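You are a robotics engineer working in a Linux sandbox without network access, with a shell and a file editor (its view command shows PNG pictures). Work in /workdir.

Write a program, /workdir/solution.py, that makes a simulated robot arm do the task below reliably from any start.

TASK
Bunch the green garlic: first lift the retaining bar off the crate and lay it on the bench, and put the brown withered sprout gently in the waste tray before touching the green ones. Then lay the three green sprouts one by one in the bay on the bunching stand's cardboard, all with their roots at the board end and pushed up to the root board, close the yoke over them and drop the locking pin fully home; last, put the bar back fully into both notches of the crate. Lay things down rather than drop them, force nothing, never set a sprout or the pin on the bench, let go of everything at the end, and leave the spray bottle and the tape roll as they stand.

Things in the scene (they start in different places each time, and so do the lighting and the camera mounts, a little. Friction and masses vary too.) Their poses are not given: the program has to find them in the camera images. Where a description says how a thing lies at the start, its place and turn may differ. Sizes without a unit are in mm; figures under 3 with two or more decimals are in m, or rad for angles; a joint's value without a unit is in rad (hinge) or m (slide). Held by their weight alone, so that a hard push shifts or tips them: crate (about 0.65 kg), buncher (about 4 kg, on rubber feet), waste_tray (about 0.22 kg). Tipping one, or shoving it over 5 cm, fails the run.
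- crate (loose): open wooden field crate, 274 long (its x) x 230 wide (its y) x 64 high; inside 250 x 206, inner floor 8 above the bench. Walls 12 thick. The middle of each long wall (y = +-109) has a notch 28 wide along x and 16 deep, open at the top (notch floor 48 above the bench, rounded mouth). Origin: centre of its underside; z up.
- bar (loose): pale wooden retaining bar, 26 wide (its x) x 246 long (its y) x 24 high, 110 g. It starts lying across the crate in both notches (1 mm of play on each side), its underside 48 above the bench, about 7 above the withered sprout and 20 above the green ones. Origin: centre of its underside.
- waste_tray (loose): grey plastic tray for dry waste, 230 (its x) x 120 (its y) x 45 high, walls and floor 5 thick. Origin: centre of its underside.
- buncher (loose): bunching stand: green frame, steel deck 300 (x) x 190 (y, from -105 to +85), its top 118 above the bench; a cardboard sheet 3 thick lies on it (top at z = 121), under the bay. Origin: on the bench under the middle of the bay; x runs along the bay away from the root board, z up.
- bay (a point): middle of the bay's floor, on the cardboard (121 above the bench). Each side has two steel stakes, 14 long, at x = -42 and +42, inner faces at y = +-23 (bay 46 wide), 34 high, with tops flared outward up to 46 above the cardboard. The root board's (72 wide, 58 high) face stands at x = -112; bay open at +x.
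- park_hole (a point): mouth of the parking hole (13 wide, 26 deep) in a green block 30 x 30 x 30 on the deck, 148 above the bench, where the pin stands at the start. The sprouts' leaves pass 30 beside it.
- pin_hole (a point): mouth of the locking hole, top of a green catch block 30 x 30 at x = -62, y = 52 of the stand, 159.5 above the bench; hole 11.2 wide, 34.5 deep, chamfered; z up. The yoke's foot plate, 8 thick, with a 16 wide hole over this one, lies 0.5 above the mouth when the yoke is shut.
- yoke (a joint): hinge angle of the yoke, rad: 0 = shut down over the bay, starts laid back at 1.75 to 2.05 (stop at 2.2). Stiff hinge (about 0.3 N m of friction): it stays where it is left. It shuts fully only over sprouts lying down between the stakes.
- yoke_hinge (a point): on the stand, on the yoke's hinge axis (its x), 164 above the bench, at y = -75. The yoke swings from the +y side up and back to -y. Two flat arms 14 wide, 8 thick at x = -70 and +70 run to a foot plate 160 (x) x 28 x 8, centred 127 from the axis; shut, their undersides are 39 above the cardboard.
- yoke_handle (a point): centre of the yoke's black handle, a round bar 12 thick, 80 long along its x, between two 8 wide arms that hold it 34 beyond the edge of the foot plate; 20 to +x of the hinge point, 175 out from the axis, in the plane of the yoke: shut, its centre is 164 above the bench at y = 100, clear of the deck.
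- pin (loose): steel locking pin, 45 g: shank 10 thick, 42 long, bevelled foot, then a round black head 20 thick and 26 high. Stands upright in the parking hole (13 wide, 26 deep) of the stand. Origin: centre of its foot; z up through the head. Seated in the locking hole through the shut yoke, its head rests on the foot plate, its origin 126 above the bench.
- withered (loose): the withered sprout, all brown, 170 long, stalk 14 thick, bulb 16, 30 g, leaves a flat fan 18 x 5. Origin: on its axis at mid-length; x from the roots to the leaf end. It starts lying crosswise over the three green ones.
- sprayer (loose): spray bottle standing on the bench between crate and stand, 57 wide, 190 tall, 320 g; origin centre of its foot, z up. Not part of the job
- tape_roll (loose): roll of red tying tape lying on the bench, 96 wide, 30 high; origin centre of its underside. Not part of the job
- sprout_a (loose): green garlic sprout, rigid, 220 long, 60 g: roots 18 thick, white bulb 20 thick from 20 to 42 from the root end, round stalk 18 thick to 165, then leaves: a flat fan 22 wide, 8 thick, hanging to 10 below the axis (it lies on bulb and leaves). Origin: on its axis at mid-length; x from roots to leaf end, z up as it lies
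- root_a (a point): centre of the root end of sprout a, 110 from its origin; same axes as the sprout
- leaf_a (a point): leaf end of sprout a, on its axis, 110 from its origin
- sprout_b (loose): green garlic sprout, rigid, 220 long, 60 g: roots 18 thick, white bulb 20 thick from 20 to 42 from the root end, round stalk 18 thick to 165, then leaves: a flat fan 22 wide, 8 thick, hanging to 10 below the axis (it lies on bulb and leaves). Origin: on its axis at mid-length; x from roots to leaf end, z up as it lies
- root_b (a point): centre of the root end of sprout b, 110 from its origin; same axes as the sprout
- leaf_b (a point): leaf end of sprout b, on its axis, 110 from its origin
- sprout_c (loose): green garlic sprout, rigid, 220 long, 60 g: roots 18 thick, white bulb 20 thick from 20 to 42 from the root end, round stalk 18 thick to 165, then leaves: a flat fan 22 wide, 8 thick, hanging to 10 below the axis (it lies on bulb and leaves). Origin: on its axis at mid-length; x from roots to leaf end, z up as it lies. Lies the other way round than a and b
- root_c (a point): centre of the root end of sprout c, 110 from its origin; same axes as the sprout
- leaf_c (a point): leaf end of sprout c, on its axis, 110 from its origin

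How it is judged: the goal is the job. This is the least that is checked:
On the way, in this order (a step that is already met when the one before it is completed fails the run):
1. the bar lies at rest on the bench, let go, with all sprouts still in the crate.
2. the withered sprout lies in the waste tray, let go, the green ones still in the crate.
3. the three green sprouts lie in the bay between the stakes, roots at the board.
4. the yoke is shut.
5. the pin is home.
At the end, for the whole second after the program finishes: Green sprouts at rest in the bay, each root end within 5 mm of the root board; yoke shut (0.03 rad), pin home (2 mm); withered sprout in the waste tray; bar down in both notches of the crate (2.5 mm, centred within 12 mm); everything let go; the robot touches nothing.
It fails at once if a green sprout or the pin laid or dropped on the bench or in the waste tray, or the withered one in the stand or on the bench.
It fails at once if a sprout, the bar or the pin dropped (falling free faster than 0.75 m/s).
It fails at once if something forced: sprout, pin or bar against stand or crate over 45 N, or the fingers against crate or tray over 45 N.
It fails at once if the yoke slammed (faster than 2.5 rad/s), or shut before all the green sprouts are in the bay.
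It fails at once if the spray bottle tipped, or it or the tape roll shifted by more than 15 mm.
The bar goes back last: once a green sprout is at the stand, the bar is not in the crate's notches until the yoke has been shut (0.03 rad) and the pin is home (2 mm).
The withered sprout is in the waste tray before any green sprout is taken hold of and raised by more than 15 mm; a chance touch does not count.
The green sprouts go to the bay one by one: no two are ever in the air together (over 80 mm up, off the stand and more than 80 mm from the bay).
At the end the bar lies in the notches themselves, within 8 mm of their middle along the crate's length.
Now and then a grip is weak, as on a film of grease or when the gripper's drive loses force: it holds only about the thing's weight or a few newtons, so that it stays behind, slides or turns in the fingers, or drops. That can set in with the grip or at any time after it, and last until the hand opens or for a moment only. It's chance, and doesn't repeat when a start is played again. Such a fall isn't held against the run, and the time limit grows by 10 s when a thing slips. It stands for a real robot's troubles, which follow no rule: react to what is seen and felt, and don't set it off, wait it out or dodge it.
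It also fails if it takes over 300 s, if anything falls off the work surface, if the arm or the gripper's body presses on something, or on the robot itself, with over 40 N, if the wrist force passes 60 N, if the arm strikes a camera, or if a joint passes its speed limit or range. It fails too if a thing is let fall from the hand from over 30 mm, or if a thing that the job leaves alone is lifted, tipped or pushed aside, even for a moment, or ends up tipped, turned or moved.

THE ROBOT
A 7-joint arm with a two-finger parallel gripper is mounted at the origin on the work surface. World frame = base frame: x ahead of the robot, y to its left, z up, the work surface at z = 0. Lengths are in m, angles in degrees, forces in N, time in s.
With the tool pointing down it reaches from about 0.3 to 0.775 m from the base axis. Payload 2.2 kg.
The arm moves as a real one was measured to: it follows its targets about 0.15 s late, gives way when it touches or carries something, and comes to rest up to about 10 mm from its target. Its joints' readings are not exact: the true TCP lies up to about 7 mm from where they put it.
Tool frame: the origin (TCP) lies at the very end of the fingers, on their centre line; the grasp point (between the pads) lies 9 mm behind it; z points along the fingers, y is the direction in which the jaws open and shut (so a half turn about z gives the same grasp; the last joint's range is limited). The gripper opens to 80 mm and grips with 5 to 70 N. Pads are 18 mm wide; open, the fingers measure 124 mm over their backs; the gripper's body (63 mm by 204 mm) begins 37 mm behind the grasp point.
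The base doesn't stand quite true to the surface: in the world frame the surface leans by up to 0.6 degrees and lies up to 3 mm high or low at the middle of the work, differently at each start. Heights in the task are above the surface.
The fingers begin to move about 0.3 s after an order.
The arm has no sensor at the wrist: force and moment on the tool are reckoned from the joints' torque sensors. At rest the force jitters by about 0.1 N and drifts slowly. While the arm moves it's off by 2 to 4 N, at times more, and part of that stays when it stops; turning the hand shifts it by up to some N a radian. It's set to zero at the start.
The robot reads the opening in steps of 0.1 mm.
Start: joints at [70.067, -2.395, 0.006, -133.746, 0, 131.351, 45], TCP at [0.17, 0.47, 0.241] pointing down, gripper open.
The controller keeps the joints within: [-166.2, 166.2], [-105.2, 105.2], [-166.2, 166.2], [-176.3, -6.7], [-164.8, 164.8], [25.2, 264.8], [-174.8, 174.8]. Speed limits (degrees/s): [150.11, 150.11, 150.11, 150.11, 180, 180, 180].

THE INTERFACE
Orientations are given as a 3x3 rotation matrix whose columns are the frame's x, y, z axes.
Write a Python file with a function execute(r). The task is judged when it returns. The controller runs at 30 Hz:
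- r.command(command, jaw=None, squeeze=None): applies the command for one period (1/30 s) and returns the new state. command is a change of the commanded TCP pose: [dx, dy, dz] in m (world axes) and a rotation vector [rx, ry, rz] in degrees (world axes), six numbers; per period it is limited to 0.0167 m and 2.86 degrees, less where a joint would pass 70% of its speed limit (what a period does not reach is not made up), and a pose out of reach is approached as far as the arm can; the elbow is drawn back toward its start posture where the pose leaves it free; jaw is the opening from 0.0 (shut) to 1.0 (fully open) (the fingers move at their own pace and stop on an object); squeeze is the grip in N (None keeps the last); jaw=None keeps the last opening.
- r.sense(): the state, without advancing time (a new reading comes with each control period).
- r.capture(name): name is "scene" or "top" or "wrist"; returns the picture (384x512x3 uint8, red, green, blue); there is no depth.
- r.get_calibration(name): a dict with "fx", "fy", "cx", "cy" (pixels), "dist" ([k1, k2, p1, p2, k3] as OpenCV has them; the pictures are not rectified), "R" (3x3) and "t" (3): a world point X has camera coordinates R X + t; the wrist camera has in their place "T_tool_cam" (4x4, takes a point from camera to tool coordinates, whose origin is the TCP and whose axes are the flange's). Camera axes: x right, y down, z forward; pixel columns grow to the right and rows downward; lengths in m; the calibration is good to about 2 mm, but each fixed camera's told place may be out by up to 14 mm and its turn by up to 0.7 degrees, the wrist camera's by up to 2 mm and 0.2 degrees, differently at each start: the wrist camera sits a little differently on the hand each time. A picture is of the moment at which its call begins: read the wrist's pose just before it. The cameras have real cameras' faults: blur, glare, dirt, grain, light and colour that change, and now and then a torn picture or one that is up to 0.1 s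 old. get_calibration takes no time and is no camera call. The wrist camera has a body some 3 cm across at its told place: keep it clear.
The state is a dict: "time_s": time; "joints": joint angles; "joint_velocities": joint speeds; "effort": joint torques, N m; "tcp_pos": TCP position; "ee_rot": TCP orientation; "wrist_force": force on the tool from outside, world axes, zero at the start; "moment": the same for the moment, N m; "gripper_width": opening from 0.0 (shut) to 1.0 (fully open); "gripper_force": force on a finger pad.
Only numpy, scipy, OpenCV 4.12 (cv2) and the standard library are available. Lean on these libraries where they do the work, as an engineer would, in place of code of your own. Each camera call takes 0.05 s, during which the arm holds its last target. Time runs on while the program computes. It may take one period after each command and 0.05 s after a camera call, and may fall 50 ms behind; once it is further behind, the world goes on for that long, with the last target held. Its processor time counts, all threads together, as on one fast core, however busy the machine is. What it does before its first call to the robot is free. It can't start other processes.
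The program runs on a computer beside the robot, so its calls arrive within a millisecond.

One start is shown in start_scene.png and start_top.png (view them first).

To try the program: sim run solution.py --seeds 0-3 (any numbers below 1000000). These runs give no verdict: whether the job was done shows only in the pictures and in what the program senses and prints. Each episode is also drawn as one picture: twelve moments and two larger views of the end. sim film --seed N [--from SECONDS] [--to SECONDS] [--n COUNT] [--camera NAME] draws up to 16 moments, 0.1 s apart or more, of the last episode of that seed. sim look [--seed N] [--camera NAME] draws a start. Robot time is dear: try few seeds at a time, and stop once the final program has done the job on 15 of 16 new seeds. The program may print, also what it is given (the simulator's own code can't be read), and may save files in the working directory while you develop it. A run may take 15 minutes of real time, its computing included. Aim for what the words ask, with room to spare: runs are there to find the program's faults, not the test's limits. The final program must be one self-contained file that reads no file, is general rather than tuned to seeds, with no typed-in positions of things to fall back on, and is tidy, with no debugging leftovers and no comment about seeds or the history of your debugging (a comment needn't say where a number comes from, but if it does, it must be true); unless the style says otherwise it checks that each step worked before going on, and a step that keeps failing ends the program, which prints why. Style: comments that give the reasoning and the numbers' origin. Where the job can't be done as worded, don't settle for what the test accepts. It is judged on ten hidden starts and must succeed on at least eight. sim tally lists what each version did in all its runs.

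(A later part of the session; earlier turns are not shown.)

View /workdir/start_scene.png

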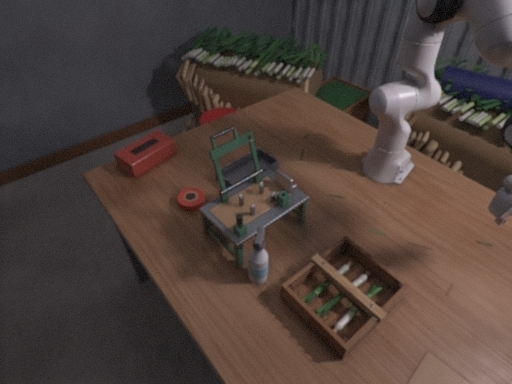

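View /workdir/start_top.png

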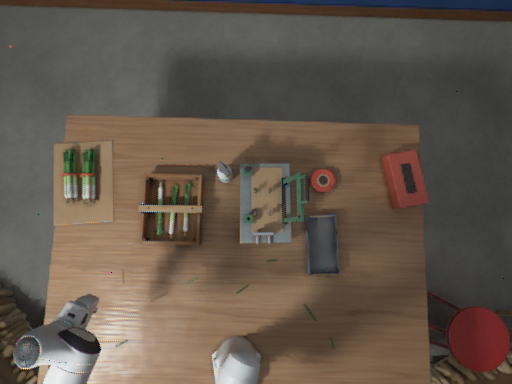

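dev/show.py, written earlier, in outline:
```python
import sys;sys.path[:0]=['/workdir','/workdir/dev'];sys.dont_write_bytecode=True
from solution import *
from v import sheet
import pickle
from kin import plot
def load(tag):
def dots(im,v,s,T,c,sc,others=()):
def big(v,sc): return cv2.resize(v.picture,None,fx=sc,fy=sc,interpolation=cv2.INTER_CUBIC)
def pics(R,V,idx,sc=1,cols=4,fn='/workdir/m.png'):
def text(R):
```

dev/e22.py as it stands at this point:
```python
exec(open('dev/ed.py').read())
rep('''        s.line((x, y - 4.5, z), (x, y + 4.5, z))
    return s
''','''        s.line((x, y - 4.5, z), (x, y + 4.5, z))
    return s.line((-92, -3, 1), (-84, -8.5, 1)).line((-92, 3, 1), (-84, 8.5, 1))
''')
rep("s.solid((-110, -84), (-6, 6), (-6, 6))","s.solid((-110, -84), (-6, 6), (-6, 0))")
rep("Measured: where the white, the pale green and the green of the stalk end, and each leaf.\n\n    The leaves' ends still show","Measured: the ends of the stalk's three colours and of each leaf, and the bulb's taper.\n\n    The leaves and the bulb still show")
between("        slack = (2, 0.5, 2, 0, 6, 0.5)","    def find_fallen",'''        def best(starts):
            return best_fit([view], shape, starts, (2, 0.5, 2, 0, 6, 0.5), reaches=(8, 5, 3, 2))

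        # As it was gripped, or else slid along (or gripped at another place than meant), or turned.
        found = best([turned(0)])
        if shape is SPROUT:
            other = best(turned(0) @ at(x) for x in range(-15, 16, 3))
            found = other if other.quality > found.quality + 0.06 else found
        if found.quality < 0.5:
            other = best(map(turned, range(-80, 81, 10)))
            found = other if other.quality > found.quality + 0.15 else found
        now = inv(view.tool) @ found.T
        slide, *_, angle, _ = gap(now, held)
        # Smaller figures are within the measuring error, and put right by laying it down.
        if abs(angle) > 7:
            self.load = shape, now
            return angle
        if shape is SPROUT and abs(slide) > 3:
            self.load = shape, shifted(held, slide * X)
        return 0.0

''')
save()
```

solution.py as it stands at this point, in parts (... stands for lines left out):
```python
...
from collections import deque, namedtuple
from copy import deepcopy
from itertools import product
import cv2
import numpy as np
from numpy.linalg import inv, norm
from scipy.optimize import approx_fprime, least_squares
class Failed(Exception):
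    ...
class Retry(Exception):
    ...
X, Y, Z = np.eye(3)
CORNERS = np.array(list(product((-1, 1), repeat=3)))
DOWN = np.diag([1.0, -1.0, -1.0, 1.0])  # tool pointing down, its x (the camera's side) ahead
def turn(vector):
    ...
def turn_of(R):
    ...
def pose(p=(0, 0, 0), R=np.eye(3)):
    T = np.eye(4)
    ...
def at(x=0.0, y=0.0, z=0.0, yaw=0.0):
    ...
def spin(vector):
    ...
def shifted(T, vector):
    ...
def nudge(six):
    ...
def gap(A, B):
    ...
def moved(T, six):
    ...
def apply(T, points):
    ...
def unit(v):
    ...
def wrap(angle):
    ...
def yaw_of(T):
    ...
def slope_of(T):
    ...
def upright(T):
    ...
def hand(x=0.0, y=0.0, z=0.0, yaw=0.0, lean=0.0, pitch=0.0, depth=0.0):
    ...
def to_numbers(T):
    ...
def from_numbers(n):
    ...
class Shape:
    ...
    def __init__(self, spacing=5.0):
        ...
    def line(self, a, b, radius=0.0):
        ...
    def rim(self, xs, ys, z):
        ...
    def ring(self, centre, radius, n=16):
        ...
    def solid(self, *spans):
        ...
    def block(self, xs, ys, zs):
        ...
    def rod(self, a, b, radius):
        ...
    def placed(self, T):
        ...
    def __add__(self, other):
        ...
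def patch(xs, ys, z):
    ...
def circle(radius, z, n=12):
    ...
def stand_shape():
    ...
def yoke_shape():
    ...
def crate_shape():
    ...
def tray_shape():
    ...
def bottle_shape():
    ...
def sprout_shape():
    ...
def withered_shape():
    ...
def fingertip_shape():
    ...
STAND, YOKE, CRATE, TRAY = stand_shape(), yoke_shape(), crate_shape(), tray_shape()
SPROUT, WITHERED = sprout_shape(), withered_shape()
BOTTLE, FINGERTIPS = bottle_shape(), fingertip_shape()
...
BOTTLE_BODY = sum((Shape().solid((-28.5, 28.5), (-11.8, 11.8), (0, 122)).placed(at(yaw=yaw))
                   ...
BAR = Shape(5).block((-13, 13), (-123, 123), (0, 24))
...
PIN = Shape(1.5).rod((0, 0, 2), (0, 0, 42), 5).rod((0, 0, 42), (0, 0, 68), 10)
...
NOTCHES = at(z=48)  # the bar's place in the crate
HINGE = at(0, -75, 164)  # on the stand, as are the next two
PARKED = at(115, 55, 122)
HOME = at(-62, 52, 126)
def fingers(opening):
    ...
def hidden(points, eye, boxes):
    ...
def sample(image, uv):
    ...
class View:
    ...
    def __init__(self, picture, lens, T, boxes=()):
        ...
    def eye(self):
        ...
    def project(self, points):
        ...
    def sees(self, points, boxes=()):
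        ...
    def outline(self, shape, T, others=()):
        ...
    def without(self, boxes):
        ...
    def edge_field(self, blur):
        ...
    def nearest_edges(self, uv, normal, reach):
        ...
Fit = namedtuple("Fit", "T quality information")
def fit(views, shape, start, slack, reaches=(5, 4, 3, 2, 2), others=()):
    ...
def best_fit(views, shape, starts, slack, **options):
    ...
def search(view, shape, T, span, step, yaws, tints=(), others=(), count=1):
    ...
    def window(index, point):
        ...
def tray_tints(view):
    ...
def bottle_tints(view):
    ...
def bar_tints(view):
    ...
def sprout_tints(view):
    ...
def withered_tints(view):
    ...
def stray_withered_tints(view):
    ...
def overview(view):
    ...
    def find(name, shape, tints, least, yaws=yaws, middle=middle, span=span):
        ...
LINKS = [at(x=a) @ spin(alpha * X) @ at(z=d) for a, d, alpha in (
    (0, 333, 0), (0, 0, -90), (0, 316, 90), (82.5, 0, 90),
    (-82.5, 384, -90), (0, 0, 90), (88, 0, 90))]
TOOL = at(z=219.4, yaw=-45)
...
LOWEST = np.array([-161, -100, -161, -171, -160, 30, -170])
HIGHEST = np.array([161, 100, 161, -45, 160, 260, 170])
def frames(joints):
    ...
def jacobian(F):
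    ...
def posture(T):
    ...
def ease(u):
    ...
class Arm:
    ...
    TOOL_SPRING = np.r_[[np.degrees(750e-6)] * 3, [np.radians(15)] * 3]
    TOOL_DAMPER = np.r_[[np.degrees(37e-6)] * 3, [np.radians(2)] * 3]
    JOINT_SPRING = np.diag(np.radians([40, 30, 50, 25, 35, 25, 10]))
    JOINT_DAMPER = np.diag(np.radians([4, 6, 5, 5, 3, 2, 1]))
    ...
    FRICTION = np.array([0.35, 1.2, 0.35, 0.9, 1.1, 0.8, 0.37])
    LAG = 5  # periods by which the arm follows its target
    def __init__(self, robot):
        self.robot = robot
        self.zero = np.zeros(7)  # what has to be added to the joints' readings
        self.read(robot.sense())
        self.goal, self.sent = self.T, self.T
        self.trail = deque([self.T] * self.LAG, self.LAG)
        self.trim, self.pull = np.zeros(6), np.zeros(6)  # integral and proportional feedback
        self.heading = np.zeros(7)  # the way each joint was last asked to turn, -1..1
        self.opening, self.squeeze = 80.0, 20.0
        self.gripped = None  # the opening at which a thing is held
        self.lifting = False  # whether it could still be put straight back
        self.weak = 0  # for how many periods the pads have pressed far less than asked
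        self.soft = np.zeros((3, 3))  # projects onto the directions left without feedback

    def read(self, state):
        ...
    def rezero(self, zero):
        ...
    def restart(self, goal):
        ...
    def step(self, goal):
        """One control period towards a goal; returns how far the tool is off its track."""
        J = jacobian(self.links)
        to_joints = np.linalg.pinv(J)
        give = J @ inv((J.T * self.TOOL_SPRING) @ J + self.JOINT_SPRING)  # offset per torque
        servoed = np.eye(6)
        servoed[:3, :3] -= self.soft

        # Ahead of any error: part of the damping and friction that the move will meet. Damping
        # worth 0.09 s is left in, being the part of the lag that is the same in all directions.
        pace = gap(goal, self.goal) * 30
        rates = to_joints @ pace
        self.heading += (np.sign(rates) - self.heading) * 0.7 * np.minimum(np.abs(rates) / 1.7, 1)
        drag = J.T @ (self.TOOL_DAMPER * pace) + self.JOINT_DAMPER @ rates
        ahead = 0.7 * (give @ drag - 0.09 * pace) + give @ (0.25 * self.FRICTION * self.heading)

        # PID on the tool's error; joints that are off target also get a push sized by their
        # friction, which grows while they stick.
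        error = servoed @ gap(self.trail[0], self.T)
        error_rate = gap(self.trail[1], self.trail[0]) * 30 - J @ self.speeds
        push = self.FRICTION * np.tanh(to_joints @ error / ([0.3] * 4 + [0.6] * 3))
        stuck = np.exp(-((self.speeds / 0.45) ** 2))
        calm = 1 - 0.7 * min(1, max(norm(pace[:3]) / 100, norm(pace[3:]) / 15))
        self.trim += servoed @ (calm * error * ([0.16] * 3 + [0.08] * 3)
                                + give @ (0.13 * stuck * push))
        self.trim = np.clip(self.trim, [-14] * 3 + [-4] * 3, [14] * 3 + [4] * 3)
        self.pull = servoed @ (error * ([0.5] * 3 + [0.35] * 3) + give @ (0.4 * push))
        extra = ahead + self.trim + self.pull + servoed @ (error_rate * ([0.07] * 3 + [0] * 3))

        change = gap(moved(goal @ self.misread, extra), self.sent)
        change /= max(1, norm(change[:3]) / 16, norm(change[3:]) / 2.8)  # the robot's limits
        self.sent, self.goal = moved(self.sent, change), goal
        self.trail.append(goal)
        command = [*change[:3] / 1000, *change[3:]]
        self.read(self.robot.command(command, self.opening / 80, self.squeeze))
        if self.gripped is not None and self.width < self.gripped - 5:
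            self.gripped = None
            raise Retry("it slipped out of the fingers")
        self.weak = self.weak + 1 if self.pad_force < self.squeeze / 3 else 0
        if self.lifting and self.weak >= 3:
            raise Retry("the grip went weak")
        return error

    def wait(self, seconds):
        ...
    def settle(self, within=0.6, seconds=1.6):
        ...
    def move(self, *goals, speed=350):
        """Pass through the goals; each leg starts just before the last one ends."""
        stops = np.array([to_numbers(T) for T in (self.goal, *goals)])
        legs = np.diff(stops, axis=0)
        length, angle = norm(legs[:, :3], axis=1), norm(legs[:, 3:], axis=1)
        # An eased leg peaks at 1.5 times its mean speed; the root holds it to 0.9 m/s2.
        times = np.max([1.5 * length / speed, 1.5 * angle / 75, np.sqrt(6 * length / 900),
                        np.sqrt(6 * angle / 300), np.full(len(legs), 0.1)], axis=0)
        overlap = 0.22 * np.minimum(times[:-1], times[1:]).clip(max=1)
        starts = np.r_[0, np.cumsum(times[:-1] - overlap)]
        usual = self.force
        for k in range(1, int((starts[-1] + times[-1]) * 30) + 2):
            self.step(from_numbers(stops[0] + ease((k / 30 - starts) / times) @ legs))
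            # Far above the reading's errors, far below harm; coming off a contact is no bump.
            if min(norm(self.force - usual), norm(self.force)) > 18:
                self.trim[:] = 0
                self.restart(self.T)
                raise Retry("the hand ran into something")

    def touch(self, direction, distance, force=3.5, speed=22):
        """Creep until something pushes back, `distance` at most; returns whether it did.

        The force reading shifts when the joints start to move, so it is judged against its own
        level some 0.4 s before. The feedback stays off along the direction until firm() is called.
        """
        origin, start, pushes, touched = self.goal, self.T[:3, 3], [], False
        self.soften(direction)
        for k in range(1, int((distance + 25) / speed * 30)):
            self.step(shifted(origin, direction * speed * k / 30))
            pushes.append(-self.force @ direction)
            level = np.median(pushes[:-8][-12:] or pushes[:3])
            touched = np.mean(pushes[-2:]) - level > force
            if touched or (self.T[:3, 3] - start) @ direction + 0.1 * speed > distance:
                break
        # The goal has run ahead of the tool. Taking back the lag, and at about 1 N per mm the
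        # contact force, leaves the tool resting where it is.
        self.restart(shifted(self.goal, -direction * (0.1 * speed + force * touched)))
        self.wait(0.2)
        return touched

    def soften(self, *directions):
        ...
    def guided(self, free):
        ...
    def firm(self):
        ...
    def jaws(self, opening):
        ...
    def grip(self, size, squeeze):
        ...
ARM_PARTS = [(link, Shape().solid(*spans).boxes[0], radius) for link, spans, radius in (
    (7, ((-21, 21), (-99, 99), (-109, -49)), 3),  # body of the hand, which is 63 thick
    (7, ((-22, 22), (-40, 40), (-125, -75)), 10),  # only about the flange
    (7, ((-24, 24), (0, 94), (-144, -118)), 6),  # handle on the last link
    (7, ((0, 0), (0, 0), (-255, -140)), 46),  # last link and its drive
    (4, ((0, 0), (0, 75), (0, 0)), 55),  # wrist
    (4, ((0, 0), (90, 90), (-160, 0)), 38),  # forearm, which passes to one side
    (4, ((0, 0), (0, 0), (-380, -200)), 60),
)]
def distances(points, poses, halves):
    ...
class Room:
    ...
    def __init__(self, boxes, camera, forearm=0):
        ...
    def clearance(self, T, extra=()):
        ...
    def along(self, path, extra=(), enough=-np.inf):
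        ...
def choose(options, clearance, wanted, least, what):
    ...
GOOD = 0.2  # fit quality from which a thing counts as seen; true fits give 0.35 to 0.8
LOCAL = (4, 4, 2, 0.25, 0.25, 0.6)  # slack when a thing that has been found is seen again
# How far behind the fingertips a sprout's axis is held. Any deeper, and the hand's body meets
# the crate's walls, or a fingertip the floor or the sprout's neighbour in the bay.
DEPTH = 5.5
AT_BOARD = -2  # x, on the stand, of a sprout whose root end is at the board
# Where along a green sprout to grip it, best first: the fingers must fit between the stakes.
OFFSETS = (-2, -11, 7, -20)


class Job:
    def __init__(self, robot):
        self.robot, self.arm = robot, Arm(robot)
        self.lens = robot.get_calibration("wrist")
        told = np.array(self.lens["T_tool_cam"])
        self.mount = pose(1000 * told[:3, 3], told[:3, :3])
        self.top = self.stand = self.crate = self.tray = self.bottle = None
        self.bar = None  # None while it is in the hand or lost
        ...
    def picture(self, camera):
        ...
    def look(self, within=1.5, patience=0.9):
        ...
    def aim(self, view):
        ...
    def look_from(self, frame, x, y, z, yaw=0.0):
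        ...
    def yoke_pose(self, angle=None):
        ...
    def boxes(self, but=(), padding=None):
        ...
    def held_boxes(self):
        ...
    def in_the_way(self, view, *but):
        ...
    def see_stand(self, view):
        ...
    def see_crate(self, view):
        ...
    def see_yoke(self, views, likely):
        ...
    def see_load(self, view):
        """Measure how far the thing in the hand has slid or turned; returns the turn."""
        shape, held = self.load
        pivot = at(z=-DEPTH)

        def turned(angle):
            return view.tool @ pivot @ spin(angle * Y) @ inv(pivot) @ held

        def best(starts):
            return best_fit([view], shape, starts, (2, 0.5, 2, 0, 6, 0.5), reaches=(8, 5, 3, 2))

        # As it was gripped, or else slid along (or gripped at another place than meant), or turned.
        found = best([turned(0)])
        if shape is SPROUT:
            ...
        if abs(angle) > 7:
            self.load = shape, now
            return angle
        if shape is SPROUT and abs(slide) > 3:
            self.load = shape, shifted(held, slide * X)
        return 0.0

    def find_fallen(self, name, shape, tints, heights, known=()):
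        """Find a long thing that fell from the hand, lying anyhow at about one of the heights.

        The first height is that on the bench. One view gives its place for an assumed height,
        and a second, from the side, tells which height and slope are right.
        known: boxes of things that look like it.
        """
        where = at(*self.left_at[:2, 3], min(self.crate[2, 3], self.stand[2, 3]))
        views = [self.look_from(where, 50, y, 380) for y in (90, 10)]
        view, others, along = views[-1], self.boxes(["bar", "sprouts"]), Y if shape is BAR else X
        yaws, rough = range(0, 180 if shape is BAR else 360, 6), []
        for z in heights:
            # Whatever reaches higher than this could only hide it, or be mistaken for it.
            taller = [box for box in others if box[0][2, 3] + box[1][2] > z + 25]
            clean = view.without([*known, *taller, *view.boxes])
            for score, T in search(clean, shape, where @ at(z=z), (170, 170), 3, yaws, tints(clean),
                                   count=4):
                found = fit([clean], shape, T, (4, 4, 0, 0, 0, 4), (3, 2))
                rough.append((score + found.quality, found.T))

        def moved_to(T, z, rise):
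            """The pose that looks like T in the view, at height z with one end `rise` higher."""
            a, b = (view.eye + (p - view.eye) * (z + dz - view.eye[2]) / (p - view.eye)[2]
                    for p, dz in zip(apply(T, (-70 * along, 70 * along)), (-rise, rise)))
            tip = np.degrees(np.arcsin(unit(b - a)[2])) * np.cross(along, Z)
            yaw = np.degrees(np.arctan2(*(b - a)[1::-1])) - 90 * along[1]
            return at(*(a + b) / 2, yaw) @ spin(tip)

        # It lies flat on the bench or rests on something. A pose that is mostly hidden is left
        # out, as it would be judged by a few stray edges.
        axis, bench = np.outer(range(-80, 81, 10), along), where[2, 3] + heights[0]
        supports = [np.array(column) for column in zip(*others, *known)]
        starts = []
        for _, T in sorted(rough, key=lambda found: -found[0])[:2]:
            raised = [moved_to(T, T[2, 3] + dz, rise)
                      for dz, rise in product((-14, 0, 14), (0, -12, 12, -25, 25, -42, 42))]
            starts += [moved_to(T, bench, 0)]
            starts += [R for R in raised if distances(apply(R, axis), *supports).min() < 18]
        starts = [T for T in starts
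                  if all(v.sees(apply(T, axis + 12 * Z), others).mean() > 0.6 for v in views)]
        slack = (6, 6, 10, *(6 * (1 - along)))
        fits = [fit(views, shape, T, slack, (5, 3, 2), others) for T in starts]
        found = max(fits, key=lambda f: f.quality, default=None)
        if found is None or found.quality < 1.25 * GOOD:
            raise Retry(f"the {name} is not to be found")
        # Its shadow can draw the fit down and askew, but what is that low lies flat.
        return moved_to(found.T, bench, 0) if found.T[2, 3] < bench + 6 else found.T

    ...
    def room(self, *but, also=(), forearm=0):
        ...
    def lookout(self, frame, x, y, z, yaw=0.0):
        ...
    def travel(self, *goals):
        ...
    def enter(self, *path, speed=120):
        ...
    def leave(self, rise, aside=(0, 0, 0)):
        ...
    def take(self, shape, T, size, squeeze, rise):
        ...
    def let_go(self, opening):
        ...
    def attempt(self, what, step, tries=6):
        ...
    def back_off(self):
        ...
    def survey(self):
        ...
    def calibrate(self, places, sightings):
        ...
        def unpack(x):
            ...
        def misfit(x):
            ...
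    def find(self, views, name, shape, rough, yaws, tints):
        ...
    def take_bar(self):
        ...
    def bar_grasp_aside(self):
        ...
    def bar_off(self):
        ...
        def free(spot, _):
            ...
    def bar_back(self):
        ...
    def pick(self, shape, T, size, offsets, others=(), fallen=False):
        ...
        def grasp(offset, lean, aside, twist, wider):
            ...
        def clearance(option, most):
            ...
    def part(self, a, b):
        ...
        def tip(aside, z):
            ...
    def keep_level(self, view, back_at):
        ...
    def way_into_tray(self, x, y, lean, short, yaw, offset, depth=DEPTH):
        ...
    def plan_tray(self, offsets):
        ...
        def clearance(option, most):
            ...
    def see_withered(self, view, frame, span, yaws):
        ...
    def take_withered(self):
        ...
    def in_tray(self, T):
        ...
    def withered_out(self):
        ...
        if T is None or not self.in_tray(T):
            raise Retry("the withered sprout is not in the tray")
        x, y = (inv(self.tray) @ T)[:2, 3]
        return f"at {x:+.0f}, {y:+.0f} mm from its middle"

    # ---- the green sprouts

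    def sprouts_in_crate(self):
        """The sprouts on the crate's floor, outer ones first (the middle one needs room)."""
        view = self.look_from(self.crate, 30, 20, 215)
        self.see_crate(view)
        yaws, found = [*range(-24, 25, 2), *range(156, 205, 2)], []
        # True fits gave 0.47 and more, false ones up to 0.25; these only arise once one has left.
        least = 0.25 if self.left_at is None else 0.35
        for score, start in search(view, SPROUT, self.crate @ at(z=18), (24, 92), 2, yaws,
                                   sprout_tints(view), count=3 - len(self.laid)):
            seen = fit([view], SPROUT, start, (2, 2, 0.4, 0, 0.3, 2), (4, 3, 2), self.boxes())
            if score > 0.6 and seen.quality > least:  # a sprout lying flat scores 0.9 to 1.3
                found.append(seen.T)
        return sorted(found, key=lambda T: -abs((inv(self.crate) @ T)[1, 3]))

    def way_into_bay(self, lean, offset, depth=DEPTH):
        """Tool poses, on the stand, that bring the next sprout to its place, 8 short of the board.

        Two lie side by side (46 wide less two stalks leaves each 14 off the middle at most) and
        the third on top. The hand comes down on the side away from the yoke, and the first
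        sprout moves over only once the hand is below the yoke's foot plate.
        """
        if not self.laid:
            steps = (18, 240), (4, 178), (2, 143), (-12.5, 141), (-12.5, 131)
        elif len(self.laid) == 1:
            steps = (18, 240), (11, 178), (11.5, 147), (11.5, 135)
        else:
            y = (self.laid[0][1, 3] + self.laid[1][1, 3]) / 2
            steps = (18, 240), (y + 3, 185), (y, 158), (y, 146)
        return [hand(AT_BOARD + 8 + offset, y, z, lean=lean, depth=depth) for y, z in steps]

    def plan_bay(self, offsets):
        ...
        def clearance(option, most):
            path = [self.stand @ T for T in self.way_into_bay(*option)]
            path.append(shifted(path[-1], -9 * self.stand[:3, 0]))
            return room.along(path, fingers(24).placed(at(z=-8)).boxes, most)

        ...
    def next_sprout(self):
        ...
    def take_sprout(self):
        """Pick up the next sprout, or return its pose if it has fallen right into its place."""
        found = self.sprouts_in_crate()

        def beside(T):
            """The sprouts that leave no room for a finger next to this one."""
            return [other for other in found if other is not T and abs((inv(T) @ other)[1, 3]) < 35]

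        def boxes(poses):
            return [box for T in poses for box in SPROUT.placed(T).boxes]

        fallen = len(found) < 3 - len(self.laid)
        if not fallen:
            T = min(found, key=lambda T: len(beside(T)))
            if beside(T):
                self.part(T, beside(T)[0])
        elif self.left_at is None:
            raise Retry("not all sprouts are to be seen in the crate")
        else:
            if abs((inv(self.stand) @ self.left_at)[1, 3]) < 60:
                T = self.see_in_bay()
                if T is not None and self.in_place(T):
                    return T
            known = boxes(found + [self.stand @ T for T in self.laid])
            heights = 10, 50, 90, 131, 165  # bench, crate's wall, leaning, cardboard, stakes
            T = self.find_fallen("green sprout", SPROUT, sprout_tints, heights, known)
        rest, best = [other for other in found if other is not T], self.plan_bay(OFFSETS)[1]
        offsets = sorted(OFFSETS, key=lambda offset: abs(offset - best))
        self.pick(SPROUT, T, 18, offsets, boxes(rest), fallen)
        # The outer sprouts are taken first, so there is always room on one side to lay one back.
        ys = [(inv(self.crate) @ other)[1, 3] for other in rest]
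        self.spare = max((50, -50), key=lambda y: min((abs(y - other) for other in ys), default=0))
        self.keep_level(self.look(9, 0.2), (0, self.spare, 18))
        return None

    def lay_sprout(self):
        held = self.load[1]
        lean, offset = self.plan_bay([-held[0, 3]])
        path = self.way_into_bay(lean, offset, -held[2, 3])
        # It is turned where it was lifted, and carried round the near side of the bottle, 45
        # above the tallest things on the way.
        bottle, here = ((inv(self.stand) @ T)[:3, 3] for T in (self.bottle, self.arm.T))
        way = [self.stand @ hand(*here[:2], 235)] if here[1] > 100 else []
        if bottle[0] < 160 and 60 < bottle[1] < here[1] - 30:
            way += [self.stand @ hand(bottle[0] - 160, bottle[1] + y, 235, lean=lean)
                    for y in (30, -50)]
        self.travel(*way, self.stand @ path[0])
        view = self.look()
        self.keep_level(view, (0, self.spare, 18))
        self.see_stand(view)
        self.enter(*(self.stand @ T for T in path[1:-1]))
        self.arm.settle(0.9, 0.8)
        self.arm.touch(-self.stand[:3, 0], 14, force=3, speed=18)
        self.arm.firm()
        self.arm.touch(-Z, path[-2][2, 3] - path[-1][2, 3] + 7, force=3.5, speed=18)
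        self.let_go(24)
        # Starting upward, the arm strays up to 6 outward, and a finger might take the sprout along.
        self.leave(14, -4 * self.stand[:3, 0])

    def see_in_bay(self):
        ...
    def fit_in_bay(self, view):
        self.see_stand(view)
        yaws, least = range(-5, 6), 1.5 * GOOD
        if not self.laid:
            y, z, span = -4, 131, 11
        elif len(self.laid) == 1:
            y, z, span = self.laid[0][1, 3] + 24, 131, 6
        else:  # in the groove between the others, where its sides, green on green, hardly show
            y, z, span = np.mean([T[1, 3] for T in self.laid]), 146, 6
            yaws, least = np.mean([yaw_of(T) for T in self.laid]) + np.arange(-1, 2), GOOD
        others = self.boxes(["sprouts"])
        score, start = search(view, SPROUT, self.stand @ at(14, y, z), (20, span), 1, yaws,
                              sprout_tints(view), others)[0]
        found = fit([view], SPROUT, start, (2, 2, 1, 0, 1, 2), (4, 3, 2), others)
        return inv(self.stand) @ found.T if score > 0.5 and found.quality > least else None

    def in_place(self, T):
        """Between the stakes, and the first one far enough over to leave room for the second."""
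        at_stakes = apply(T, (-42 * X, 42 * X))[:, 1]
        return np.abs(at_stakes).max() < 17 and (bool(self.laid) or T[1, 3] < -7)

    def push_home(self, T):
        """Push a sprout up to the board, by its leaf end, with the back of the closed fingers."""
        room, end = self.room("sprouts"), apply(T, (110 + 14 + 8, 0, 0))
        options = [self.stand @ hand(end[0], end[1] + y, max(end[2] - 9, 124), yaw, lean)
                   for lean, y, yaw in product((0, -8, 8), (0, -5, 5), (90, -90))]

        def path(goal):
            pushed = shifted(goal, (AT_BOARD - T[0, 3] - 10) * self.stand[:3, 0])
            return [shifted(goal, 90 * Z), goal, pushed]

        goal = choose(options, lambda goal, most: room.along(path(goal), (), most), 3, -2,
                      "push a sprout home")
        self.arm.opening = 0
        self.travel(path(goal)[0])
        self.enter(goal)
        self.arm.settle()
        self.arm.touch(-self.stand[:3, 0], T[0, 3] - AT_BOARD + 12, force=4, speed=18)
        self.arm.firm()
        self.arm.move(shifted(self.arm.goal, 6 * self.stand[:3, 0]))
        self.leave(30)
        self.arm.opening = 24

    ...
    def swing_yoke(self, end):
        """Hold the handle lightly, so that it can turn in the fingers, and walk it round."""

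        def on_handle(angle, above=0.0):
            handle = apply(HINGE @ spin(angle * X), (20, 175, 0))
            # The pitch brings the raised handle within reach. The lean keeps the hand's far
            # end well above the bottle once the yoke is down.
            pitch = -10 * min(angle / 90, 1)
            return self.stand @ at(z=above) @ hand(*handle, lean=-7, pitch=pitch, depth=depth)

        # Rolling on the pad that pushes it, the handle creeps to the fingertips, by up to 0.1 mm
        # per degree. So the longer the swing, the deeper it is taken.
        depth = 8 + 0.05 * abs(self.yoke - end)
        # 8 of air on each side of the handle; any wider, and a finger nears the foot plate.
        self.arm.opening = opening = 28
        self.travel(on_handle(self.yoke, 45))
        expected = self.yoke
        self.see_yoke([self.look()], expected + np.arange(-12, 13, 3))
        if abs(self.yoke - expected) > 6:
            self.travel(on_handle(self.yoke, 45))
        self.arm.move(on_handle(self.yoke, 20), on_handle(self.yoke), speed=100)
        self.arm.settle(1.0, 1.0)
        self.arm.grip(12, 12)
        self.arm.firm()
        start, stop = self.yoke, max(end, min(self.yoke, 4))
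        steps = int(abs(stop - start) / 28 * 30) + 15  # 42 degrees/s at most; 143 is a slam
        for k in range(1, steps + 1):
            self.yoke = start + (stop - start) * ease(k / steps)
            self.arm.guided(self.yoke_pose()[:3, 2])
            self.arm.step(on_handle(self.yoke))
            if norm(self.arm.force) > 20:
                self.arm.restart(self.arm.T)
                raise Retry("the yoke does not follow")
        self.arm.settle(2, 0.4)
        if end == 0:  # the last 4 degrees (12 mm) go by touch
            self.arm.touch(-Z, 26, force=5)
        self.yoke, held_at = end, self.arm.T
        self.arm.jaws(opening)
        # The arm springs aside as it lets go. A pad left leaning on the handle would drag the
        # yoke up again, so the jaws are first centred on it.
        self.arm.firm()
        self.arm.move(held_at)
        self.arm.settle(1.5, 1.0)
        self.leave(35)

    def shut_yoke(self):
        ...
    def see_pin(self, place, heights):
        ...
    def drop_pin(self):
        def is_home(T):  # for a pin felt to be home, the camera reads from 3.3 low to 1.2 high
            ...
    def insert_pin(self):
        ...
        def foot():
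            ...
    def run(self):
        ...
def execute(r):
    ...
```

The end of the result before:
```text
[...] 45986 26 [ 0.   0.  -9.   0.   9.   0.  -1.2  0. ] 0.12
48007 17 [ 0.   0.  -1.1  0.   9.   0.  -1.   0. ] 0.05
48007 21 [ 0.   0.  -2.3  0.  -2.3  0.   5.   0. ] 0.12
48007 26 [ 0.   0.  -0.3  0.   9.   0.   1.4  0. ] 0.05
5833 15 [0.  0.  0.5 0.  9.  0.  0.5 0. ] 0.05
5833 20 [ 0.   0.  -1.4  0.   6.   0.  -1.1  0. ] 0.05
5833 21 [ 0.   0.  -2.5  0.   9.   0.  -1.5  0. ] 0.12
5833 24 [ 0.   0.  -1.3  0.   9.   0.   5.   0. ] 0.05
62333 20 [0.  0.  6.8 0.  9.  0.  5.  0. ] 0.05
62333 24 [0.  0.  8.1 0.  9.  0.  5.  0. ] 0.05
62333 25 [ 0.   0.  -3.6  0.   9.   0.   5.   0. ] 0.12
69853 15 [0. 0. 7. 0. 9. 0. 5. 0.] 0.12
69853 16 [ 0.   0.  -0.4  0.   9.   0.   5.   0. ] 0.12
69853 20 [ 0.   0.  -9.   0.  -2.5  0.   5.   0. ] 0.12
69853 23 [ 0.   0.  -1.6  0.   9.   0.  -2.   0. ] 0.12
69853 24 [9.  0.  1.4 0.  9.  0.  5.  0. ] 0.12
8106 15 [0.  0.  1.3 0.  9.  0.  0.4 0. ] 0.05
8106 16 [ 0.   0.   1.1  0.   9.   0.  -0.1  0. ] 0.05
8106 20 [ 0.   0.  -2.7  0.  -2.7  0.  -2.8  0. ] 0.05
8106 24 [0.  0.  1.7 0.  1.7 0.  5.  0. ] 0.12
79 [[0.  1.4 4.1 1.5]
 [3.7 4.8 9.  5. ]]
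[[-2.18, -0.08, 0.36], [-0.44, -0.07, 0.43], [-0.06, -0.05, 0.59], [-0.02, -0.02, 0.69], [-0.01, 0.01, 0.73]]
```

```bash
cd /workdir && cat > dev/e23.py <<'E'
exec(open('dev/ed.py').read())
old=open('dev/v9.py').read()
between("        def best(starts):","    def find_fallen",old[old.index("        slack = (2, 0.5, 2, 0, 6, 0.5)"):old.index("    def find_fallen")])
# force guard
rep('''        self.soft = np.zeros((3, 3))  # projects''','''        self.pressed = 0  # for how many periods the force has been too high
        self.soft = np.zeros((3, 3))  # projects''')
rep('''        if self.gripped is not None and self.width < self.gripped - 5:''','''        # 18 N is far above the reading's errors and far below harm. Touching something hard
        # gives a spike of one period; after an alarm the force gets 20 periods to die away.
        self.pressed = self.pressed + 1 if norm(self.force) > 18 or self.pressed < 0 else 0
        if self.pressed >= 2:
            self.pressed, self.trim[:] = -20, 0
            self.restart(self.T)
            raise Retry("the hand ran into something")
        if self.gripped is not None and self.width < self.gripped - 5:''')
rep("        usual = self.force\n","")
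between("            # Far above the reading's errors, far below harm","\n    def touch(","")
rep('''            if norm(self.arm.force) > 20:
                self.arm.restart(self.arm.T)
                raise Retry("the yoke does not follow")
''','')
# yoke
between("        self.travel(on_handle(self.yoke, 45))\n        expected","        self.arm.grip(12, 12)",'''        # From over its handle the raised yoke is seen edge on, and one side can be taken for
        # the other. So a view from over the bay is fitted with it.
        views = [self.look_from(self.stand, 55, 30, 400)]
        self.see_yoke(views, self.yoke + np.arange(-12, 13, 3))
        self.travel(on_handle(self.yoke, 45))
        self.see_yoke([*views, self.look()], [self.yoke])
        self.arm.move(on_handle(self.yoke, depth + 12), speed=100)
        self.arm.settle(1.5, 0.6)
        self.arm.touch(-Z, depth + 12, force=5, speed=30)
        if gap(self.arm.T, on_handle(self.yoke))[2] > 6:
            raise Retry("the hand was stopped short of the handle")
''')
# stand-off
rep('''OFFSETS = (-2, -11, 7, -20)
''','''OFFSETS = (-2, -11, 7, -20)
# How far from the board a sprout is lowered. The arm strays by up to 6 on the way down, and in
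# glare the sprout may have been gripped some 9 from the place meant.
STAND_OFF = 17
''')
rep("that bring the next sprout to its place, 8 short of the board.","that bring the next sprout to its place, short of the board.")
rep("        return [hand(AT_BOARD + 8 + offset, y, z, lean=lean, depth=depth) for y, z in steps]","        x = AT_BOARD + STAND_OFF + offset\n        return [hand(x, y, z, lean=lean, depth=depth) for y, z in steps]")
rep("shifted(path[-1], -9 * self.stand[:3, 0])","shifted(path[-1], -(STAND_OFF + 1) * self.stand[:3, 0])")
rep("self.arm.touch(-self.stand[:3, 0], 14, force=3, speed=18)","self.arm.touch(-self.stand[:3, 0], STAND_OFF + 8, force=3, speed=18)")
between("        others = self.boxes([\"sprouts\"])\n        score, start = search(view, SPROUT, self.stand @ at(14","    def push_home",'''        others, tints = self.boxes(["sprouts"]), sprout_tints(view)

        def match(T):
            score, start = search(view, SPROUT, self.stand @ T, (20, span), 1, yaws, tints, others)[0]
            return score, fit([view], SPROUT, start, (2, 2, 1, 0, 1, 2), (4, 3, 2), others)

        # It lies level, unless its root end has caught on top of the board (axis 188 high).
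        caught = at(0, y, (z + 188) / 2) @ spin(np.degrees((188 - z) / 220) * Y)
        (score, found), other = match(at(14, y, z)), match(caught)
        if other[0] + other[1].quality > score + found.quality + 0.1:
            score, found = other
        return inv(self.stand) @ found.T if score > 0.5 and found.quality > least else None

    def in_place(self, T):
        """Level between the stakes, and the first one far enough over to leave the second room."""
        between = np.abs(apply(T, (-42 * X, 42 * X))[:, 1]).max() < 17
        return between and abs(slope_of(T)) < 6 and (bool(self.laid) or T[1, 3] < -7)

''')
between("            if abs((inv(self.stand) @ self.left_at)[1, 3]) < 60:","        rest, best =",'''            T = self.see_in_bay() if abs((inv(self.stand) @ self.left_at)[1, 3]) < 60 else None
            if T is None:
                known = boxes(found + [self.stand @ laid for laid in self.laid])
                heights = 10, 50, 90, 131, 165  # bench, crate's wall, leaning, cardboard, stakes
                T = self.find_fallen("green sprout", SPROUT, sprout_tints, heights, known)
            elif self.in_place(T):
                return T
            else:
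                T = self.stand @ T
''')
save()
E
python3 dev/e23.py; python3 -m pyflakes solution.py; cd dev; cat > q17.py <<'E'
from show import *
import glob,solution,v9
M=[]
for f in sorted(glob.glob('d/r_*.pkl')):
    tag=f[4:-4];R,V=load(tag);J=R['job']
    for k,x in enumerate(R['fits']):
        v=V[x[0][0]]
        if x[8]=='sprouts_in_crate' and x[6]>.4 and abs(yaw_of(x[5]))>90:
            D=range(-12,13,2);far=np.abs(D)>=6;ti=sprout_tints(v);m=[]
            for S in(v9.SPROUT,SPROUT):
                s=np.array([search(v,S,x[5]@at(d),(0,2),2,[0],ti)[0][0] for d in D]);m.append(s[~far].max()-s[far].max())
            M.append(m)
        if not x[8].endswith('_in_bay') or x[6]<.2:continue
        j=Job.__new__(Job);j.__dict__.update(J);j.pin=PARKED;j.yoke=110;j.stand=R['fits'][k-1][5];old=inv(j.stand)@x[5]
        n=2 if old[2,3]>140 else 1 if old[1,3]>7 else 0
        j.laid=J['laid'][:n];j.see_stand=lambda v:0
        _f,_s=solution.fit,solution.search;o=[]
        solution.fit=lambda *a,**k:(o.append(_f(*a,**k)),o[-1])[1];solution.search=lambda *a,**k:(o.append(_s(*a,**k)),o[-1])[1]
        T=j.fit_in_bay(v);print(tag,n,f'level {o[0][0][0]:.2f} {o[1].quality:.2f} caught {o[2][0][0]:.2f} {o[3].quality:.2f} margin {o[0][0][0]+o[1].quality-o[2][0][0]-o[3].quality:.2f}',None if T is None else T[:3,3]-old[:3,3]);solution.fit,solution.search=_f,_s
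print(np.percentile(M,[0,10,50],axis=0).round(3).tolist())
E
python3 q17.py
```

```text
13715 0 level 1.41 0.53 caught 0.86 0.21 margin 0.87 [-0.   0.1  0.3]
13715 1 level 1.22 0.51 caught 0.82 0.23 margin 0.68 [-0.1 -0.   0.7]
13715 2 level 1.26 0.46 caught 0.86 0.34 margin 0.52 [-0.1  0.   0.9]
13845 0 level 1.37 0.51 caught 0.89 0.20 margin 0.80 [-0.1  0.1  0.7]
13845 1 level 1.19 0.54 caught 0.81 0.33 margin 0.59 [-0.1  0.   0.7]
13845 2 level 1.14 0.40 caught 0.83 0.31 margin 0.42 [-0.2  0.   0.4]
28566 0 level 1.41 0.57 caught 0.92 0.22 margin 0.84 [-0.2  0.   0.5]
28566 1 level 1.30 0.63 caught 0.89 0.31 margin 0.74 [-0.1  0.   0.8]
28566 2 level 1.15 0.40 caught 0.83 0.21 margin 0.51 [-0.9  0.1 -0.3]
30955 0 level 1.39 0.62 caught 0.91 0.26 margin 0.85 [-0.  -0.   0.4]
30955 1 level 1.32 0.66 caught 0.92 0.34 margin 0.72 [-0.1  0.   0.6]
30955 2 level 1.13 0.32 caught 0.87 0.29 margin 0.29 [ 0.1 -0.1 -0.1]
35311 0 level 1.09 0.48 caught 0.71 0.24 margin 0.62 [-0.4  0.1  0.2]
35311 0 level 1.17 0.50 caught 0.73 0.25 margin 0.69 [ 0.  -0.   0.6]
35311 1 level 1.21 0.62 caught 0.76 0.27 margin 0.80 [0.6 0.  1. ]
35311 2 level 1.00 0.40 caught 0.66 0.28 margin 0.46 [0.9 0.7 1.1]
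35311 2 level 0.99 0.41 caught 0.65 0.29 margin 0.47 [0.9 0.4 1. ]
35311 2 level 0.98 0.40 caught 0.64 0.22 margin 0.53 [0.9 0.6 1. ]
35311 2 level 0.99 0.40 caught 0.65 0.29 margin 0.45 [1.  0.5 1. ]
35311 2 level 0.97 0.40 caught 0.64 0.21 margin 0.52 [0.9 0.7 1. ]
37981 0 level 1.41 0.60 caught 0.92 0.23 margin 0.87 [-0.   0.   0.6]
37981 1 level 1.25 0.59 caught 0.94 0.34 margin 0.56 [-0.2  0.   0.5]
37981 2 level 1.22 0.58 caught 0.93 0.34 margin 0.54 [-0.3  0.1  0.8]
3838 0 level 1.38 0.58 caught 0.92 0.24 margin 0.81 [-0.   0.1  0.6]
3838 1 level 1.21 0.58 caught 0.86 0.34 margin 0.59 [-0.   0.   0.6]
3838 2 level 1.20 0.49 caught 0.83 0.23 margin 0.63 [-0.2  0.1  0.9]
45986 0 level 1.30 0.59 caught 0.89 0.22 margin 0.78 [0.1 0.1 0.6]
45986 1 level 1.21 0.60 caught 0.98 0.32 margin 0.51 [0.  0.  0.6]
45986 2 level 1.16 0.46 caught 0.89 0.32 margin 0.41 [-0.9 -0.   0.3]
48007 0 level 1.40 0.51 caught 0.87 0.19 margin 0.85 [-0.1  0.1  0.4]
48007 1 level 1.27 0.57 caught 0.84 0.28 margin 0.73 [-0.1  0.   0.7]
48007 1 level 1.29 0.56 caught 0.87 0.31 margin 0.68 [-0.1  0.   0.6]
48007 2 level 1.26 0.42 caught 0.81 0.28 margin 0.59 [-0.1  0.   1.2]
5833 0 level 1.33 0.55 caught 0.89 0.20 margin 0.78 [-0.   0.1  0.6]
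5833 1 level 1.25 0.59 caught 0.85 0.32 margin 0.67 [-0.1  0.   0.7]
5833 2 level 1.05 0.41 caught 0.82 0.21 margin 0.42 [-0.1 -4.8  0.4]
62333 0 level 1.40 0.62 caught 0.90 0.25 margin 0.88 [0.1 0.1 0.7]
62333 0 level 1.40 0.61 caught 0.89 0.23 margin 0.89 [-0.1  0.1  0.6]
62333 1 level 1.22 0.60 caught 0.86 0.35 margin 0.61 [0.3 0.  0.9]
62333 2 level 1.20 0.45 caught 0.84 0.28 margin 0.52 [-1.2  0.1  0.6]
62333 2 level 1.20 0.46 caught 0.83 0.22 margin 0.60 [-1.2  0.   0.4]
69853 0 level 1.37 0.50 caught 0.83 0.17 margin 0.87 [0.7 0.  1. ]
69853 1 level 1.28 0.52 caught 0.80 0.21 margin 0.79 [0.4 0.  1. ]
69853 2 level 1.15 0.39 caught 0.76 0.16 margin 0.61 [-0.5  0.   0.5]
8106 0 level 1.37 0.64 caught 0.90 0.24 margin 0.87 [0.  0.1 0.6]
8106 1 level 1.29 0.66 caught 0.85 0.32 margin 0.78 [-0.1  0.   0.6]
8106 2 level 1.07 0.44 caught 0.81 0.22 margin 0.49 [-0.6  0.   0.3]
8106 2 level 1.10 0.58 caught 0.79 0.35 margin 0.53 [-0.5  0.   0.3]
8106 2 level 1.05 0.28 caught 0.81 0.20 margin 0.33 [-0.9  0.   0.4]
[[0.067, 0.074], [0.096, 0.122], [0.136, 0.153]]
```

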